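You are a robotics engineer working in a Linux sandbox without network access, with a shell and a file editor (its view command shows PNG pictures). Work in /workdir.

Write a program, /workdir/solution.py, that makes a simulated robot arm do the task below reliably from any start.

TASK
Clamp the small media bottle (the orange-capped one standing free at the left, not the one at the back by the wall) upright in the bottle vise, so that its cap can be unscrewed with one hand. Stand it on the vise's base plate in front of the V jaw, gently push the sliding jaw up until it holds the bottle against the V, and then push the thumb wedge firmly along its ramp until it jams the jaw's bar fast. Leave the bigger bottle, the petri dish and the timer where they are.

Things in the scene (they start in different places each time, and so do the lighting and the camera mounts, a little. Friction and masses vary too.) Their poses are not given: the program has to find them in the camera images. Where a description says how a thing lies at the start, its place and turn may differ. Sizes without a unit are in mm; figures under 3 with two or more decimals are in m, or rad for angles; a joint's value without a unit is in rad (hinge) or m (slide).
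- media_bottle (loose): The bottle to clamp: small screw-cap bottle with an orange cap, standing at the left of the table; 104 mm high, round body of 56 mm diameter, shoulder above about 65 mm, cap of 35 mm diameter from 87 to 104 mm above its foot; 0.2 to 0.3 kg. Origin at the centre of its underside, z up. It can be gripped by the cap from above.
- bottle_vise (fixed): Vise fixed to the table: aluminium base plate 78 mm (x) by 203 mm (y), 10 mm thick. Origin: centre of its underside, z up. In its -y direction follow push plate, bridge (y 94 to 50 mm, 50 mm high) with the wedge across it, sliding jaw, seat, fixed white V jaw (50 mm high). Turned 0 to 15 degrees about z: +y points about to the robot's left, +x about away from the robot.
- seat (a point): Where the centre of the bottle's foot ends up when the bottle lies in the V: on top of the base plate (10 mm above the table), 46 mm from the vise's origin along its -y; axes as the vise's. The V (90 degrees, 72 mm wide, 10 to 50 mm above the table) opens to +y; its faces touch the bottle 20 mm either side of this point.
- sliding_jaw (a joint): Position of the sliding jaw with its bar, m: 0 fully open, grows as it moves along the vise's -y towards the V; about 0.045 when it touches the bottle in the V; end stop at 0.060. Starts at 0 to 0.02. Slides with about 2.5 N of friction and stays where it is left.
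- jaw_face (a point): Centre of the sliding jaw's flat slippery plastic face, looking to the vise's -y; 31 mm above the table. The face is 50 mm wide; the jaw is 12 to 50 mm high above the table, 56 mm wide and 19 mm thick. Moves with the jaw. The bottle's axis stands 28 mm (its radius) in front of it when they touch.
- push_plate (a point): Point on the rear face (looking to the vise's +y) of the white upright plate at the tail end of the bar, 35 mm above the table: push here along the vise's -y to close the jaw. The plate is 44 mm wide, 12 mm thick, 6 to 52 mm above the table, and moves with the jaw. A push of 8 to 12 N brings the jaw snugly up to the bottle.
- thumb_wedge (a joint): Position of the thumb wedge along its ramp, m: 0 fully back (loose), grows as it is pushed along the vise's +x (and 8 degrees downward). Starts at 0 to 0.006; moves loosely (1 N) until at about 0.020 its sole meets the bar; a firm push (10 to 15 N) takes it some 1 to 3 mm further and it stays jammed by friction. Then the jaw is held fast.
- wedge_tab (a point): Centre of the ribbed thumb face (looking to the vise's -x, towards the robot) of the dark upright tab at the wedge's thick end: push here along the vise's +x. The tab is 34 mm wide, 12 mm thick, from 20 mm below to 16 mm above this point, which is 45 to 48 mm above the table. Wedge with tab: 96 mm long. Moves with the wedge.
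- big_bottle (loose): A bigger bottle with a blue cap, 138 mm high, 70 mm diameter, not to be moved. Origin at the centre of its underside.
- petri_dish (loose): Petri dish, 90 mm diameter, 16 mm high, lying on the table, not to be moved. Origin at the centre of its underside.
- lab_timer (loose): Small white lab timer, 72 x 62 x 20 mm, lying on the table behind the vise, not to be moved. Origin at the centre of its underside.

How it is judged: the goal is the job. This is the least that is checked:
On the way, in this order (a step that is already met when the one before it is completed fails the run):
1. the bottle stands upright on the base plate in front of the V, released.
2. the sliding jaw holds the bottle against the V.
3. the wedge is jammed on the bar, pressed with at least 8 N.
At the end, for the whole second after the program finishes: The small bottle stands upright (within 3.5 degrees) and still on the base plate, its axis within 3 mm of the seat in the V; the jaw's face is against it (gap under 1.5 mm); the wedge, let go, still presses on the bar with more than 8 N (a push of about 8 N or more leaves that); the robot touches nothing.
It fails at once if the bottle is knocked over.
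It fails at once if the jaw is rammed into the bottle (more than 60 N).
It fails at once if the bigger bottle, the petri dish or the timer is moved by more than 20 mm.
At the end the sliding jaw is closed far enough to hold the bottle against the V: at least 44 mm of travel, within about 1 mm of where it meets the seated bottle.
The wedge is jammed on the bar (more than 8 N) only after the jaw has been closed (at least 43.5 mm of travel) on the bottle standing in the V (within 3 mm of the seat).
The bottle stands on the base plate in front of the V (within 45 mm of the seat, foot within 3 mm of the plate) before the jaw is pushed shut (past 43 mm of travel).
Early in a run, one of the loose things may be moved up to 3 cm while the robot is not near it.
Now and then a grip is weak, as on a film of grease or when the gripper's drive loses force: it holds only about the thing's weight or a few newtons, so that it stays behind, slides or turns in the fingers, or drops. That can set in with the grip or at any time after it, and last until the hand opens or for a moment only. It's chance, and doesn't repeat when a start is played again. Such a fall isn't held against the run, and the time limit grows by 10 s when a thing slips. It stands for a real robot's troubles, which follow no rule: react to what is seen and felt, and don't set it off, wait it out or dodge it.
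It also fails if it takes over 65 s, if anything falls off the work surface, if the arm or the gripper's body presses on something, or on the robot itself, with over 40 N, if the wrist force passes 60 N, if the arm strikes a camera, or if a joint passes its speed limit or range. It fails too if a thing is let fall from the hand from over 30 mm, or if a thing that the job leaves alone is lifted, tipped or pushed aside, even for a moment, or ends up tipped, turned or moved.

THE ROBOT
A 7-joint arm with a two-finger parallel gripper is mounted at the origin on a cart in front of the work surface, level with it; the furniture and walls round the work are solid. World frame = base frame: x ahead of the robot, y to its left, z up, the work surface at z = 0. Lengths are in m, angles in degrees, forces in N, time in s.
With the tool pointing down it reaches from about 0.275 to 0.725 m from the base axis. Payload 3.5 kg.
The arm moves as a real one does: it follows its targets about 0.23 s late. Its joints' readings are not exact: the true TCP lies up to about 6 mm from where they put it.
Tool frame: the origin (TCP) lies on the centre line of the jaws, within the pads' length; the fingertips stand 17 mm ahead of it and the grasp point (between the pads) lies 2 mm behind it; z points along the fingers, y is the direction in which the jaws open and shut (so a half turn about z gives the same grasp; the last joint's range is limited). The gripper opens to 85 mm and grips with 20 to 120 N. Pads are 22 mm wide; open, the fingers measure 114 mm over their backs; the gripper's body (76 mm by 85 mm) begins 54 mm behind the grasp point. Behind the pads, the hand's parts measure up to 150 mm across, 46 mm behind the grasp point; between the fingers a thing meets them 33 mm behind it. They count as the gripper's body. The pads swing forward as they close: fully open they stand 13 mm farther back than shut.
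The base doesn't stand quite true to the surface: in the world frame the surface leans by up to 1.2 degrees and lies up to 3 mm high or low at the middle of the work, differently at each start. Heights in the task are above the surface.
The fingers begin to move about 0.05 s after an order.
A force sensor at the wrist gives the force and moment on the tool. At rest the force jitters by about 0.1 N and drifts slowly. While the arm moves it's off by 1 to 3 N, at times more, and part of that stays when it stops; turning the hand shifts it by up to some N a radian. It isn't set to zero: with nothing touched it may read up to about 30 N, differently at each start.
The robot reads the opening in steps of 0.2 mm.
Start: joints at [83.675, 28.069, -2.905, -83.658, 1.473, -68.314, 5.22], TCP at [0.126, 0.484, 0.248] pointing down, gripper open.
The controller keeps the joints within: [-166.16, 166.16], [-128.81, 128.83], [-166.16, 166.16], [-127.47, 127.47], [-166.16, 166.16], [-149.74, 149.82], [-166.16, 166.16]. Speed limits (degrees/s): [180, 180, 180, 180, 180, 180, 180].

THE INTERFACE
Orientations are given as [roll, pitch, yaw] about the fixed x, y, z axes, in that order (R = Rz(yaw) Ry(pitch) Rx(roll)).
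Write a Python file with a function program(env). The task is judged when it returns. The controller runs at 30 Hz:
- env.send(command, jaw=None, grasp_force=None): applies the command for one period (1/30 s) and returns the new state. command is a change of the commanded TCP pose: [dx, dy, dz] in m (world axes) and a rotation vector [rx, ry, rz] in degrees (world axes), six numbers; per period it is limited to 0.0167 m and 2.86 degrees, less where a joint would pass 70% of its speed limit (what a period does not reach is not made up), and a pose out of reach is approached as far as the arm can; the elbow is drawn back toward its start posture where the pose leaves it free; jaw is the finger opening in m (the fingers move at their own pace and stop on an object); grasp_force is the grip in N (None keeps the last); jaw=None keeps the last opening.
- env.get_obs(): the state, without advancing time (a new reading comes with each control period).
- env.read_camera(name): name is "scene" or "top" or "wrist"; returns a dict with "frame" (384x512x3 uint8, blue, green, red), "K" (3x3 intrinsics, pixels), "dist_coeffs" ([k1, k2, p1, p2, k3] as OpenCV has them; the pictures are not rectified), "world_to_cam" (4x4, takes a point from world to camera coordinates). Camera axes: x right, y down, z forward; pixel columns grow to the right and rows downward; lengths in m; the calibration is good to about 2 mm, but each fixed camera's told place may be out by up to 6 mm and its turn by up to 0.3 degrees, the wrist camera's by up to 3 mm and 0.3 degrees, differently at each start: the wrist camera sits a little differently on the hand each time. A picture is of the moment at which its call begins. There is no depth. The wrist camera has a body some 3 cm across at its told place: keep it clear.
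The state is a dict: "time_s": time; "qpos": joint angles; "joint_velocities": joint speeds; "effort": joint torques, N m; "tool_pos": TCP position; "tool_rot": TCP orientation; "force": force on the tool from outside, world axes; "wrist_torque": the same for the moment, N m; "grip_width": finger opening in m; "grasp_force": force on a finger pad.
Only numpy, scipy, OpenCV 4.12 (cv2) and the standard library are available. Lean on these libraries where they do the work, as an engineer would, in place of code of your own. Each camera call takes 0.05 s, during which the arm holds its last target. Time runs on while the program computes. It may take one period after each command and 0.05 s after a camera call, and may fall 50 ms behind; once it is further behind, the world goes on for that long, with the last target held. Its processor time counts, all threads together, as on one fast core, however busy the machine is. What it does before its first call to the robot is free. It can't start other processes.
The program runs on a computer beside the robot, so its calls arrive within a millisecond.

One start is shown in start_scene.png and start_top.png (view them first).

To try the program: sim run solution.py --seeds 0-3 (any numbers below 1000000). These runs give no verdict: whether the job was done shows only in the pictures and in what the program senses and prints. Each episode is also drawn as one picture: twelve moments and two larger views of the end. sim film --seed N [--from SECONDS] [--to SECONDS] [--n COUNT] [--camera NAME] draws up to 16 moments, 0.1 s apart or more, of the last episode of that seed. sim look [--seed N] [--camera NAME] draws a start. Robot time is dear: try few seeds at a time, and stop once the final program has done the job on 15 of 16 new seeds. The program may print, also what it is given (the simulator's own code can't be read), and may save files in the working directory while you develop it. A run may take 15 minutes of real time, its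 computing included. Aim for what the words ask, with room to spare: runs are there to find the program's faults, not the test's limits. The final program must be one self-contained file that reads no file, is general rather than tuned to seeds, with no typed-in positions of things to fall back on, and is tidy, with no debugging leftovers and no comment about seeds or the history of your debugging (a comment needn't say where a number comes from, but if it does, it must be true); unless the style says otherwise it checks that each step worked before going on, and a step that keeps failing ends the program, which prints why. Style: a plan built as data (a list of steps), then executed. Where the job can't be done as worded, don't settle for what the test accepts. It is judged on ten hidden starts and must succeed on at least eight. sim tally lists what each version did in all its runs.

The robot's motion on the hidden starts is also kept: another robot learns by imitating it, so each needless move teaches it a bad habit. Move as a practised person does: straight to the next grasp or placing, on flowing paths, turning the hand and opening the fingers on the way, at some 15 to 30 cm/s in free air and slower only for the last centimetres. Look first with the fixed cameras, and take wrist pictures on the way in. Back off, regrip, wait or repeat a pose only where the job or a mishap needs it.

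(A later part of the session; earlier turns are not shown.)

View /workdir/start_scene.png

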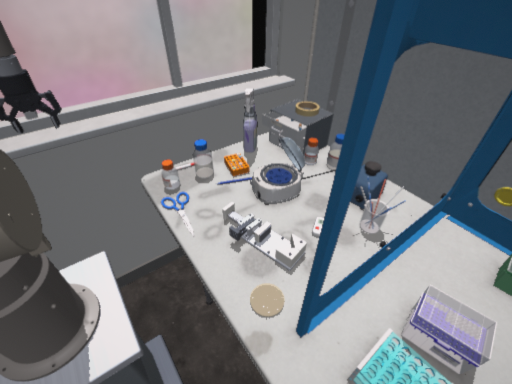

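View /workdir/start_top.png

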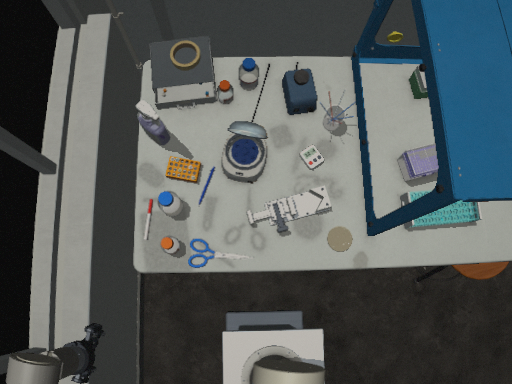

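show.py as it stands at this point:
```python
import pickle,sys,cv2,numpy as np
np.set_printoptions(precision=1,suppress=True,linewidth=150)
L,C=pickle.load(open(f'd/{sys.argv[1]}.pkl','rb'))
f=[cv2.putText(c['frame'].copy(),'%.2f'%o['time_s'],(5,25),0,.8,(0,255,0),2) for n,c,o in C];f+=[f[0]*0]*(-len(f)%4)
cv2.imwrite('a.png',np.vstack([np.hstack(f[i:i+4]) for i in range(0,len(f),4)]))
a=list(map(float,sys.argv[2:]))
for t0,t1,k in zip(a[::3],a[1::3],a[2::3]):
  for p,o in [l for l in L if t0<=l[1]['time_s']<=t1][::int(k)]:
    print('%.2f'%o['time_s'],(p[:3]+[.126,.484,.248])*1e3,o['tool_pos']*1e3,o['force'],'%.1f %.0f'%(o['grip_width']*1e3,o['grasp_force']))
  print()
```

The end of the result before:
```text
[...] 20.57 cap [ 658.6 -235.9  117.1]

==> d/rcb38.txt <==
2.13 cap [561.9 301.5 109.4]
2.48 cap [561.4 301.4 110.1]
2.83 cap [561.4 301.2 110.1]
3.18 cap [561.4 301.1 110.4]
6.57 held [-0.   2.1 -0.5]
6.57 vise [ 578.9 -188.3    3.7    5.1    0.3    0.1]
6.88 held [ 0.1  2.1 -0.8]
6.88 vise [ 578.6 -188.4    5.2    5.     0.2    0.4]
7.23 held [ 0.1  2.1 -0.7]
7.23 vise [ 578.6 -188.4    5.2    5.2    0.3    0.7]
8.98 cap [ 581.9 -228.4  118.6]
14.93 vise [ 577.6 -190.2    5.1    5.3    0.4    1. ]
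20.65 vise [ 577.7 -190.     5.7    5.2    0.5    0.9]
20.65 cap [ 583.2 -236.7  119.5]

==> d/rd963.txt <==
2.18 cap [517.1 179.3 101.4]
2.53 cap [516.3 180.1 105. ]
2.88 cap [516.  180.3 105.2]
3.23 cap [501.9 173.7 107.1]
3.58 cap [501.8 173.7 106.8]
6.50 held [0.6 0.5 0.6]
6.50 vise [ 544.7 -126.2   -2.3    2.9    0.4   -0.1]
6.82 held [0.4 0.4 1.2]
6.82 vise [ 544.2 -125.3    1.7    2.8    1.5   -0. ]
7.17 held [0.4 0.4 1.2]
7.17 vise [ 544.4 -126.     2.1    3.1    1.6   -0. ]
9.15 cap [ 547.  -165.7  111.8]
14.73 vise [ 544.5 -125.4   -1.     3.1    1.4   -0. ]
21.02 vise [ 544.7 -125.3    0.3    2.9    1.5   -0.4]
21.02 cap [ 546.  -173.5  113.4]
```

View /workdir/pics/film_18_9.png

```bash
cd /workdir; python3 show.py r220d 3.1 4.4 2 7.6 9.2 2 10.3 13.2 3 14.3 20.6 5; sim film --seed 9 --from 7 --to 16 --n 12 --camera scene
```

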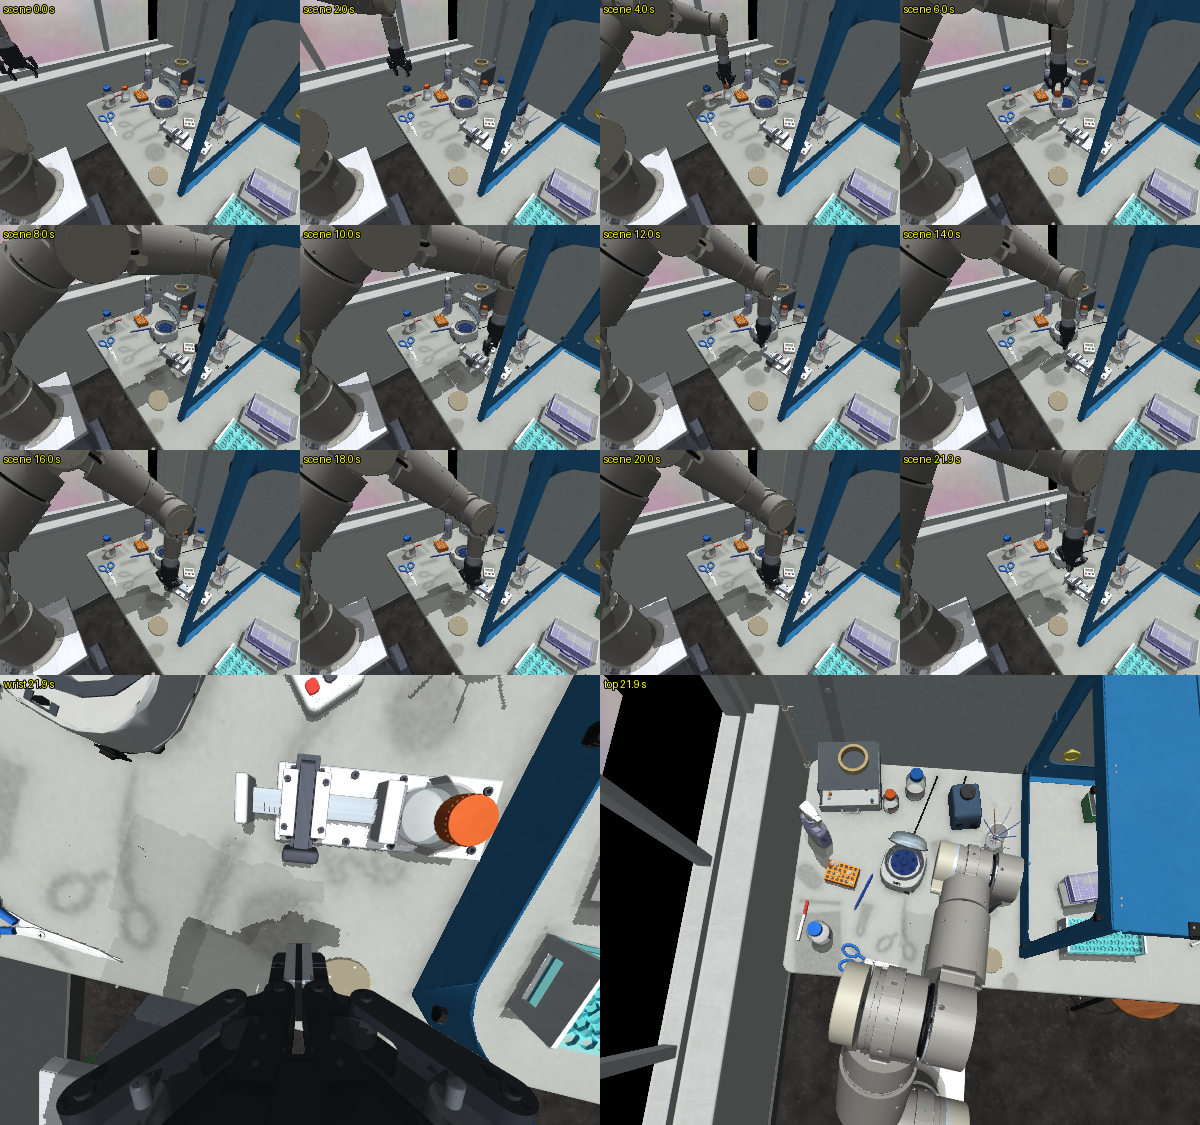

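```text
3.16 [566.  330.  109.7] [566.4 329.8 123.7] [-2.   4.6 15. ] 65.1 0
3.23 [565.9 330.  106.5] [566.  329.7 118.4] [-2.1  4.  14.7] 65.1 0
3.29 [565.9 329.9 104.8] [566.1 329.7 114.6] [-2.3  4.2 14.8] 65.1 0
3.36 [565.8 329.9 104.7] [566.5 329.7 111.5] [-1.8  4.2 14.9] 65.1 0
3.42 [565.8 329.9 104.7] [566.4 329.7 108.9] [-2.4  4.1 15.3] 65.1 0
3.49 [565.8 329.9 104.7] [566.3 329.6 107.1] [-2.3  4.1 15. ] 65.1 0
3.56 [565.8 329.9 104.7] [566.3 329.6 106.2] [-2.2  4.1 14.9] 63.6 0
3.62 [565.8 329.9 104.7] [566.4 329.6 105.6] [-2.1  4.2 15.2] 54.3 0
3.69 [565.8 329.9 104.7] [566.3 329.5 104.8] [-1.9  4.1 14.9] 44.3 0
3.76 [565.8 329.9 104.7] [566.1 329.5 104.2] [-3.1  5.4 22.4] 34.4 14
3.83 [565.8 329.9 104.7] [566.4 329.7 104.5] [-1.6  5.3 20.1] 33.5 40
3.89 [565.8 329.9 105.1] [566.4 329.6 104.5] [-2.   4.6 18.1] 33.5 40
3.96 [565.8 329.9 108.3] [566.3 329.6 104.5] [-1.8  5.  17.2] 33.5 40
4.03 [565.8 329.9 114.1] [566.1 329.5 104.6] [-1.8  4.2 13.6] 33.5 40
4.09 [565.8 329.9 122. ] [565.8 329.5 105.2] [-2.   4.6 12. ] 33.5 40
4.16 [565.8 329.9 131.3] [565.  328.9 108.1] [-2.2  4.1 12.2] 33.5 40
4.22 [565.8 329.6 141.5] [564.4 328.5 113.1] [-2.8  4.1 12.1] 33.5 40
4.29 [565.9 327.5 152. ] [565.  328.8 120.9] [-1.9  3.9 12. ] 33.5 40
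4.36 [566.  323.3 162.2] [565.9 329.2 130.3] [-2.2  4.5 12.4] 33.5 40

7.61 [ 580.6 -159.6  127.1] [ 581.2 -159.8  144.1] [ 1.8  0.9 13. ] 33.5 40
7.67 [ 580.6 -159.6  123.8] [ 581.1 -159.7  138.5] [ 1.6  0.7 13. ] 33.5 40
7.74 [ 580.6 -159.6  121.7] [ 581.1 -159.7  133.6] [ 2.1  0.5 13.2] 33.5 40
7.81 [ 580.6 -159.6  121. ] [ 581.  -159.7  129.4] [ 2.1  0.5 13.1] 33.5 40
7.88 [ 580.6 -159.6  120.2] [ 581.  -159.7  126.1] [ 1.9  0.5 12.7] 33.5 40
7.94 [ 580.6 -159.6  119.4] [ 581.  -159.7  123.9] [ 1.7  0.2 12.6] 33.5 40
8.01 [ 580.6 -159.6  118.6] [ 581.2 -159.8  122.6] [ 1.8  0.5 13.2] 33.5 40
8.07 [ 580.6 -159.6  117.8] [ 581.3 -159.9  121.5] [ 1.9  0.3 12.9] 33.5 40
8.14 [ 580.6 -159.6  117. ] [ 581.3 -159.9  120.5] [ 1.6  0.3 13. ] 33.5 40
8.21 [ 580.6 -159.6  116.2] [ 581.3 -159.9  119.6] [ 1.6 -0.  13.1] 33.5 40
8.28 [ 580.6 -159.6  115.4] [ 581.3 -159.9  118.6] [ 1.8  0.5 12.9] 33.5 40
8.34 [ 580.6 -159.6  114.6] [ 581.2 -159.8  117.7] [ 2.   0.3 12.9] 33.5 40
8.41 [ 580.6 -159.6  113.8] [ 581.2 -159.8  116.8] [ 2.   0.4 12.8] 33.5 40
8.47 [ 580.6 -159.6  113. ] [ 581.1 -159.8  116. ] [ 2.   0.6 12.9] 33.5 40
8.54 [ 580.6 -159.6  112.2] [ 581.  -159.8  115.1] [ 0.3  1.8 21.8] 33.5 41
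8.61 [ 580.6 -159.6  112.2] [ 581.4 -160.   114.9] [ 2.6  0.3 14.8] 35.0 3
8.68 [ 580.6 -159.6  112.2] [ 581.  -159.9  113.6] [ 1.9  0.6 15. ] 44.3 0
8.74 [ 580.6 -159.6  112.2] [ 580.9 -159.8  113. ] [ 1.8  0.7 15.5] 54.3 0
8.86 [ 580.6 -159.6  113.9] [ 580.5 -159.7  112.3] [ 1.9  0.7 15.4] 64.9 0
8.93 [ 580.5 -159.1  118.3] [ 580.3 -159.7  112.2] [ 2.   0.7 15. ] 65.1 0
8.99 [ 579.8 -155.4  124. ] [ 580.5 -159.6  112.4] [ 2.3  0.5 15.1] 65.1 0
9.06 [ 578.4 -148.4  129.7] [ 580.1 -159.3  113.5] [ 2.3  0.2 14.7] 65.1 0
9.12 [ 576.5 -138.5  134. ] [ 579.3 -158.   116.7] [ 2.1 -0.9 14.6] 65.1 0
9.19 [ 574.  -126.2  135.8] [ 579.9 -154.6  122.5] [ 1.6 -0.2 14.4] 65.1 0

10.32 [533.9  76.3  80. ] [537.1  72.2 115.6] [ 2.2  1.3 15.3] 0.0 0
10.43 [533.9  76.3  65.5] [535.4  74.2  99.6] [ 1.4  1.2 15. ] 0.0 0
10.53 [533.9  76.3  55.2] [534.9  75.3  84.3] [ 1.5  0.8 14.9] 0.0 0
10.62 [533.9  76.3  51.3] [534.5  75.7  70.4] [ 2.   0.7 15.3] 0.0 0
10.72 [534.2  74.9  51.3] [534.1  75.8  60. ] [ 1.8  0.3 14.5] 0.0 0
10.82 [535.   71.2  51.2] [534.2  75.6  55. ] [ 1.7  0.7 14.8] 0.0 0
10.93 [536.1  65.7  51.2] [534.9  74.8  53.5] [ 1.5  0.7 15. ] 0.0 0
11.03 [537.4  59.   51.2] [535.2  71.9  52.6] [ 1.8  1.1 15. ] 0.0 0
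11.12 [538.8  51.8  51.1] [535.4  66.   51.7] [ 1.6  0.6 14.8] 0.0 0
11.22 [540.3  44.5  51.1] [537.1  59.5  51.5] [ 1.6  0.8 15.2] 0.0 0
11.32 [541.6  37.8  51. ] [539.4  52.6  51.5] [ 2.   0.6 15.2] 0.0 0
11.43 [542.7  32.4  51. ] [540.7  46.5  51.4] [ 1.   4.4 16.3] 0.0 2
11.53 [543.5  28.6  50.9] [542.1  39.7  51.4] [ 2.2  3.1 16.7] 0.0 1
11.62 [543.7  27.3  50.9] [543.2  34.3  51.4] [ 2.   3.4 17.5] 0.0 1
11.72 [543.9  26.6  51. ] [543.9  30.3  51.3] [ 2.1  4.  17.1] 0.0 1
11.82 [544.   25.9  51. ] [544.3  28.3  51.3] [ 2.4  3.4 17.5] 0.0 1
11.93 [544.2  25.2  51. ] [544.5  27.3  51.3] [ 2.6  3.7 17.5] 0.0 2
12.03 [544.3  24.5  51. ] [544.7  26.4  51.3] [ 2.9  3.7 17. ] 0.0 1
12.12 [544.5  23.8  51.1] [544.8  25.5  51.3] [ 2.9  3.8 16.7] 0.0 1
12.22 [544.7  23.2  51.1] [544.9  24.7  51.3] [ 3.5  4.6 16.5] 0.0 2
12.32 [544.8  22.5  51.1] [545.1  24.1  51.3] [ 3.4  4.8 16.5] 0.0 2
12.43 [545.   22.   51.1] [545.1  23.8  51.3] [ 2.8  6.3 17.4] 0.0 3
12.53 [545.1  21.7  51.2] [545.2  23.7  51.3] [ 1.9  8.1 18.7] 0.0 4
12.62 [545.1  21.6  51.2] [545.2  23.7  51.3] [ 1.2  9.6 19.6] 0.0 4
12.72 [545.1  21.6  51.3] [545.2  23.7  51.3] [ 0.9 10.2 20. ] 0.0 5
12.82 [544.9  22.7  51.3] [545.2  23.7  51.3] [ 0.6 10.9 20. ] 0.0 5
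12.93 [543.9  27.4  51.2] [545.2  23.6  51.3] [ 0.7 11.9 20.1] 0.0 6
13.03 [541.2  32.7  51.4] [545.1  23.7  51.4] [ 4.2  5.7 13.9] 0.0 2
13.12 [533.5  35.1  52.7] [544.2  24.4  51.7] [ 2.4 -0.  15.3] 0.0 0

14.32 [466.4 -68.   68.8] [462.6 -46.3  70.2] [-1.6  4.6 15.7] 0.0 0
14.54 [467.3 -69.2  68.7] [465.8 -64.6  70. ] [-2.5  5.3 15.3] 0.0 0
14.71 [471.  -68.5  67.9] [467.1 -68.6  70. ] [-2.4  4.9 15.3] 0.0 0
14.88 [476.7 -67.4  66.7] [470.5 -68.2  68.8] [-2.6  5.4 14.6] 0.0 0
15.04 [482.8 -66.1  65.4] [475.4 -67.7  67.4] [-2.5  5.3 15.5] 0.0 0
15.21 [488.2 -65.1  64.3] [481.  -66.8  66. ] [-3.3  5.6 15.8] -0.0 0
15.38 [491.3 -64.5  63.6] [486.7 -65.7  64.9] [-3.3  5.7 15.7] -0.0 0
15.54 [492.3 -64.2  63.5] [490.4 -65.   64. ] [-3.   5.6 16.1] -0.0 0
15.71 [493.4 -64.   63.3] [491.3 -64.8  62.7] [-2.9  5.  15.9] -0.0 0
15.88 [494.6 -63.8  63.1] [492.8 -64.3  62.9] [-3.1  5.1 14.4] 0.0 1
16.04 [495.7 -63.5  62.9] [494.7 -64.   63.4] [-4.9  5.  13.6] -0.0 1
16.21 [496.8 -63.3  62.7] [495.4 -63.9  63.2] [-7.   5.4 16. ] -0.0 2
16.38 [497.6 -63.1  62.6] [496.  -63.8  63.1] [-9.3  5.6 18.7] -0.0 3
16.54 [498.  -63.   62.6] [496.5 -63.7  63.1] [-10.7   5.8  20.7] -0.0 4
16.71 [498.1 -62.9  62.6] [496.7 -63.7  63. ] [-11.4   5.9  21.4] -0.0 4
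16.88 [498.2 -62.8  62.7] [496.8 -63.6  63. ] [-11.6   5.5  20.8] -0.0 5
17.04 [498.3 -62.7  62.8] [496.9 -63.6  63.1] [-11.5   5.3  20. ] -0.0 5
17.21 [498.4 -62.6  62.9] [496.9 -63.6  63.1] [-11.6   5.   19.1] -0.0 5
17.38 [498.5 -62.5  62.9] [496.9 -63.6  63.1] [-11.5   4.7  18.5] -0.0 5
17.54 [498.5 -62.5  62.9] [496.9 -63.6  63.1] [-11.7   4.5  18.1] -0.0 5
17.71 [498.6 -62.4  63. ] [496.9 -63.5  63.1] [-11.7   4.4  17.9] -0.0 5
17.88 [498.7 -62.4  63. ] [496.9 -63.5  63.1] [-11.9   4.3  17.7] -0.0 5
18.04 [498.8 -62.3  63. ] [497.  -63.5  63.1] [-12.    4.2  17.7] -0.0 5
18.21 [498.9 -62.3  63. ] [497.  -63.5  63.1] [-12.1   4.1  17.6] -0.0 5
18.38 [499.  -62.2  63. ] [497.  -63.5  63.1] [-12.1   4.1  17.7] -0.0 5
18.54 [499.1 -62.2  63. ] [497.  -63.5  63.1] [-12.2   4.   17.6] -0.0 5
18.71 [499.2 -62.1  63. ] [497.1 -63.5  63.1] [-12.4   3.9  17.7] -0.0 5
18.88 [499.2 -62.1  63. ] [497.1 -63.5  63.1] [-12.6   3.9  17.7] -0.0 5
19.04 [499.3 -62.   63. ] [497.1 -63.4  63.1] [-12.6   3.7  17.7] -0.0 5
19.21 [499.4 -62.   63. ] [497.2 -63.4  63.1] [-12.8   3.7  17.8] -0.0 5
19.38 [499.5 -61.9  63. ] [497.2 -63.4  63.1] [-12.7   3.6  17.7] -0.0 5
19.54 [499.6 -61.9  63. ] [497.3 -63.4  63.1] [-13.    3.6  17.9] -0.0 5
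19.71 [499.7 -61.8  63. ] [497.3 -63.4  63.1] [-13.1   3.5  17.9] -0.0 6
19.88 [499.8 -61.8  63. ] [497.3 -63.4  63.1] [-13.4   3.5  17.9] -0.0 6
20.04 [499.9 -61.8  63. ] [497.3 -63.4  63.1] [-13.6   3.5  18. ] -0.0 6
20.21 [499.9 -61.7  63. ] [497.3 -63.4  63.1] [-13.8   3.5  18. ] -0.0 6
20.38 [499.6 -61.8  63.1] [497.3 -63.4  63.1] [-14.1   3.3  18.3] -0.0 6
20.54 [488.5 -64.5  64.4] [497.4 -63.3  63.2] [-10.4   3.7  15. ] -0.0 4

picture: /workdir/pics/part_0_9.png
```

View /workdir/pics/part_0_9.png

```bash
cd /workdir; sim film --seed 9 --from 7.5 --to 13 --n 4 --camera top; python3 - <<'E'
import pickle,numpy as np
np.set_printoptions(precision=1,suppress=True,linewidth=150)
for n in ('r2f49','rcb38'):
  L,C=pickle.load(open(f'd/{n}.pkl','rb'))
  for p,o in L[150:360:10]:print('%.2f'%o['time_s'],o['tool_pos']*1e3,o['qpos'],o['effort'],o['force'])
E
```

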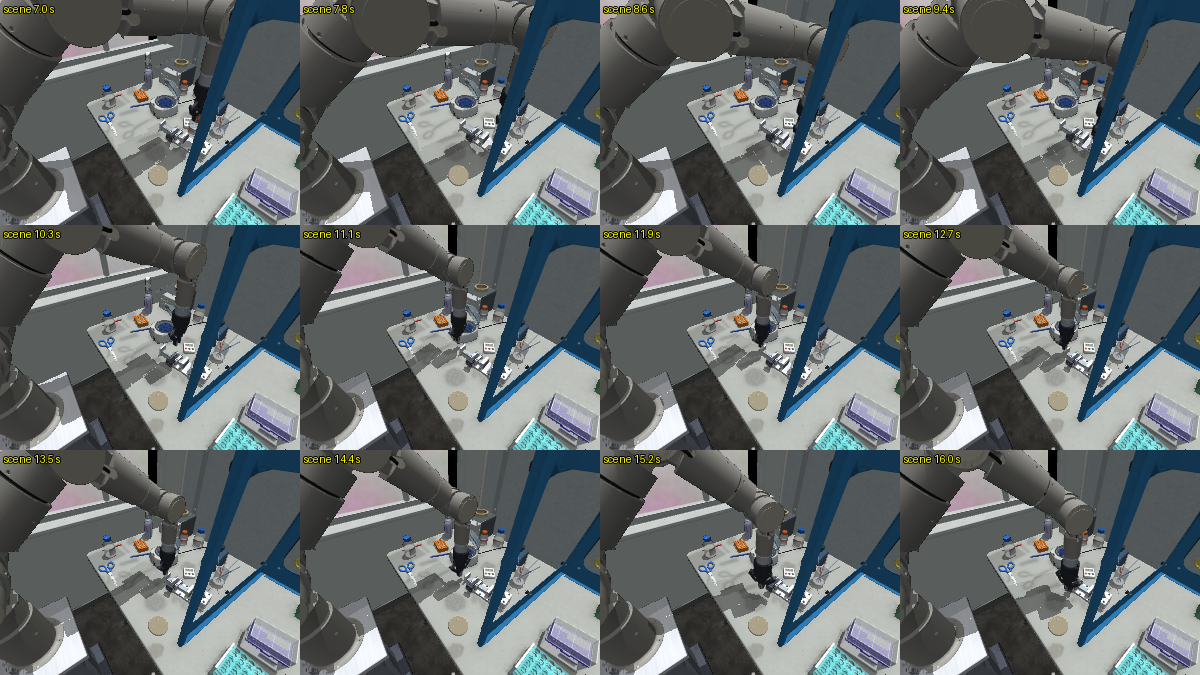

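```text
picture: /workdir/pics/part_1_9.png
5.35 [616.8 228.7 191.1] [ 21.2  49.    9.7 -53.7  -7.6 -77.6 -10.2] [  -9.1 -105.4  -11.9   19.    -0.3    1.4   -0.4] [-10.   -7.1 -17. ]
5.68 [625.6 141.2 191.7] [ 13.2  46.2   9.9 -59.3  -7.5 -74.9 -29.2] [ -7.9 -99.   -1.3  20.8  -5.1   1.2  -0.4] [-10.1  -8.5 -16.8]
6.02 [635.2  44.4 191.8] [  3.5  44.9  11.5 -61.6  -8.5 -74.1 -50.6] [ -6.5 -96.1  -0.5  21.9  -4.7   0.3  -0.3] [ -8.9  -6.5 -16.8]
6.35 [644.3 -51.7 193. ] [ -6.3  45.5  14.3 -60.  -10.6 -75.3 -71.5] [ -4.  -74.1   0.3  31.6  -4.6  -1.7  -0.3] [ -9.9  -6.2 -16.9]
6.68 [ 652.  -135.4  192.6] [-14.6  48.   17.7 -54.9 -13.5 -78.5 -89.5] [ -1.7 -79.8   0.5  30.8  -4.5  -1.5  -0.3] [ -9.7  -5.6 -17.3]
7.07 [ 657.2 -197.7  192.3] [ -20.2   51.1   21.   -48.5  -16.5  -82.5 -102.9] [ -5.6 -88.   -1.5  28.5  -4.5  -1.3  -0.2] [ -8.9  -4.6 -17. ]
7.45 [ 655.2 -223.5  190.3] [ -22.4   52.4   21.9  -46.   -17.4  -83.9 -108.3] [ -1.2 -87.6 -10.   24.4  -2.3   2.1  -0.2] [ -9.7  -5.7 -16.3]
7.83 [ 655.  -225.2  170.5] [ -22.2   53.4   20.6  -47.5  -16.6  -81.2 -108.9] [  5.4 -84.9 -10.2  17.9  -0.1   1.7  -0.2] [ -8.9  -5.  -17.1]
8.17 [ 654.5 -224.7  140.9] [ -21.8   54.9   19.   -49.7  -15.8  -77.4 -109. ] [  5.7 -90.1  -9.8  19.7  -0.2   1.2  -0.2] [ -9.7  -5.4 -16.6]
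8.50 [ 654.6 -224.8  124.9] [ -21.5   55.9   18.   -50.6  -15.3  -75.4 -109.1] [  5.7 -91.  -10.2  19.2  -0.1   1.3  -0.2] [ -9.7  -5.3 -16.6]
8.83 [ 654.7 -224.8  120.1] [ -21.2   56.3   17.4  -50.7  -14.9  -74.8 -109.3] [  5.7 -89.8 -10.5  18.7  -0.1   1.4  -0.2] [ -9.6  -5.4 -16.7]
9.17 [ 655.1 -225.2  116.8] [ -21.    56.6   16.9  -50.7  -14.6  -74.3 -109.4] [  5.8 -84.6 -10.2  17.3   0.3   1.2  -0.2] [ -8.8  -5.3 -14.2]
9.55 [ 654.2 -224.5  114. ] [ -20.8   56.8   16.5  -50.7  -14.3  -74.1 -109.6] [   6.4 -105.1  -10.4   29.4    0.2   -2.4   -0.2] [ -9.1  -5.5 -13.9]
9.88 [ 651.1 -204.1  132.6] [ -19.    54.4   15.2  -52.7  -12.9  -74.2 -108.2] [  14.4 -109.8  -11.7   10.3    0.8    2.5    0.3] [ -9.3  -6.6 -12.8]
10.22 [ 638.1 -129.2  137.1] [ -12.    49.9   11.7  -61.5   -9.6  -69.4 -102.7] [   8.9 -103.1  -10.5   17.4    0.2    1.4    0.3] [ -9.7  -4.9 -13.9]
10.55 [621.9 -42.  137.7] [ -3.4  46.6   9.  -68.6  -7.2 -65.3 -95.7] [  1.4 -91.9 -11.5  18.7  -0.    1.5   0.2] [ -9.7  -5.  -13.7]
10.88 [613.4   6.5 116.4] [  1.9  46.9   7.5 -72.2  -6.2 -60.9 -91.4] [ -2.7 -58.2 -12.6  15.7   0.1   1.7   0.2] [ -9.   -5.3 -13. ]
11.22 [610.4  10.   66.6] [  2.7  50.9   6.5 -74.1  -6.1 -55.4 -90.8] [  5.  -88.1 -12.7  16.9   0.3   0.7   0.2] [ -9.3  -5.6 -14.6]
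11.55 [610.3   8.1  52.8] [  2.7  52.1   6.2 -74.3  -6.  -54.  -91.3] [-10.1 -78.1 -13.7  27.2   0.2   1.1  -0.3] [ -9.8  -5.1 -13.8]
11.88 [615.  -12.8  51.9] [  0.7  52.7   6.2 -73.2  -6.  -54.4 -93.1] [ -4.8 -79.7  -6.4  25.   -2.8  -1.4  -0.2] [-10.7  -0.3 -14.1]
12.22 [619.  -33.1  51.8] [ -1.2  53.2   6.4 -72.   -6.2 -55.1 -94.9] [ -3.2 -80.3  -4.7  23.8  -4.4  -1.   -0.2] [-10.3  -3.3 -11.2]
5.37 [568.5 171.9 191.4] [ 20.2  41.    3.9 -70.2  -2.7 -68.7 -15.2] [-10.3 -93.6  -3.3  18.5  -4.5   1.3  -0.4] [-7.2 22.6 -0.4]
5.70 [572.3  78.4 191.8] [ 10.6  38.4   4.9 -74.8  -3.4 -66.7 -36.7] [ -8.9 -87.4  -2.   20.   -4.5   1.2  -0.4] [-9.  24.   0.8]
6.03 [576.2 -20.3 191.7] [ -0.3  37.6   6.8 -76.1  -4.6 -66.3 -59.6] [ -6.4 -80.2  -1.1  27.5  -4.4  -2.   -0.3] [-8.7 23.8  0.6]
6.37 [ 578.5 -111.6  192.7] [-10.7  38.5   9.3 -74.   -6.4 -67.7 -80.3] [ -3.8 -66.2  -0.6  29.9  -4.4  -1.5  -0.3] [-10.2  24.1   0.4]
6.75 [ 580.4 -189.4  192.3] [-19.2  40.8  12.  -69.6  -8.4 -70.2 -97.3] [  0.1 -74.9   0.6  28.4  -4.1  -1.4  -0.3] [-10.7  24.2  -0.1]
7.13 [ 580.7 -224.6  194. ] [ -22.7   42.2   13.1  -66.5   -9.3  -72.1 -105.2] [ -0.5 -72.2  -1.6  25.5  -4.   -0.8  -0.2] [-10.9  24.1   1. ]
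7.52 [ 581.  -228.8  178.6] [ -22.7   43.5   12.4  -66.8   -9.1  -70.5 -106.5] [  5.5 -69.6 -10.2  16.9   0.    1.9  -0.2] [-10.9  23.9   0.4]
7.85 [ 580.7 -227.8  149.3] [ -22.1   45.4   11.2  -68.5   -8.6  -66.9 -106.7] [  4.6 -77.1 -10.9  18.3  -0.    1.4  -0.2] [-11.   24.4   0.7]
8.18 [ 580.5 -227.8  127.2] [ -21.6   47.1   10.2  -69.5   -8.2  -64.2 -106.9] [  4.6 -82.9 -11.3  18.9   0.    1.1  -0.2] [-11.   24.2   0.2]
8.52 [ 580.8 -227.9  121.4] [ -21.2   47.6    9.5  -69.6   -7.9  -63.4 -107.2] [  4.6 -78.5 -11.7  17.5   0.1   1.4  -0.2] [-11.   24.6   0.6]
8.85 [ 580.8 -228.4  117.8] [ -21.    48.     9.   -69.5   -7.6  -63.  -107.4] [  5.2 -73.6 -10.5  17.5   0.5   1.8  -0.2] [-10.6  24.    2. ]
9.23 [ 580.  -227.6  115.1] [ -20.7   48.3    8.6  -69.5   -7.2  -62.8 -107.6] [  5.3 -99.6 -11.7  28.8   0.3  -2.5  -0.2] [-10.8  24.    2.7]
9.57 [ 580.3 -206.9  135.7] [ -18.5   46.     7.8  -70.3   -6.3  -63.9 -106. ] [ 13.8 -94.1 -11.7   9.2   0.8   2.5   0.3] [-10.6  23.8   3.3]
9.90 [ 574.  -130.4  139.7] [-10.6  42.9   5.7 -76.   -4.4 -61.2 -99.9] [  7.8 -92.9 -11.5  16.5   0.3   1.4   0.3] [-10.9  25.1   3. ]
10.23 [566.9 -41.7 140.1] [ -1.   40.9   4.1 -80.2  -3.1 -58.9 -91.8] [  0.3 -84.  -12.6  17.    0.1   1.6   0.2] [-10.9  24.3   3.3]
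10.57 [563.4   7.8 118.2] [  4.6  42.1   3.2 -82.5  -2.6 -55.2 -86.9] [ -3.  -56.4 -14.   14.5   0.2   1.9   0.2] [-10.8  24.5   3.3]
10.90 [561.2  11.5  68.5] [  5.4  46.5   2.5 -84.3  -2.4 -49.4 -86.4] [  3.9 -82.  -13.9  15.4   0.5   0.7   0.2] [-10.9  23.8   2.9]
11.23 [561.6   9.2  54.9] [  5.3  47.8   2.2 -84.5  -2.2 -47.7 -86.9] [-10.9 -72.5 -15.1  18.7   0.4   1.2  -0.3] [-10.7  24.9   3. ]
11.57 [563.8 -11.9  53.6] [  3.2  48.2   2.1 -84.1  -2.2 -47.8 -89. ] [ -5.9 -72.9 -13.8  22.7   0.5  -1.6  -0.2] [-10.8  24.2   2.9]
11.90 [565.5 -32.2  53.4] [  1.1  48.5   2.1 -83.4  -2.1 -48.2 -91.1] [ -4.2 -73.4 -14.6  22.3  -1.   -1.3  -0.2] [-11.4  26.9   4.5]
12.23 [566.  -38.2  53.4] [  0.6  48.6   2.  -83.1  -2.  -48.3 -91.8] [ -7.1 -73.1 -15.8  22.6  -0.2  -1.4  -0.2] [-11.   27.6   4. ]
```

View /workdir/pics/part_1_9.png

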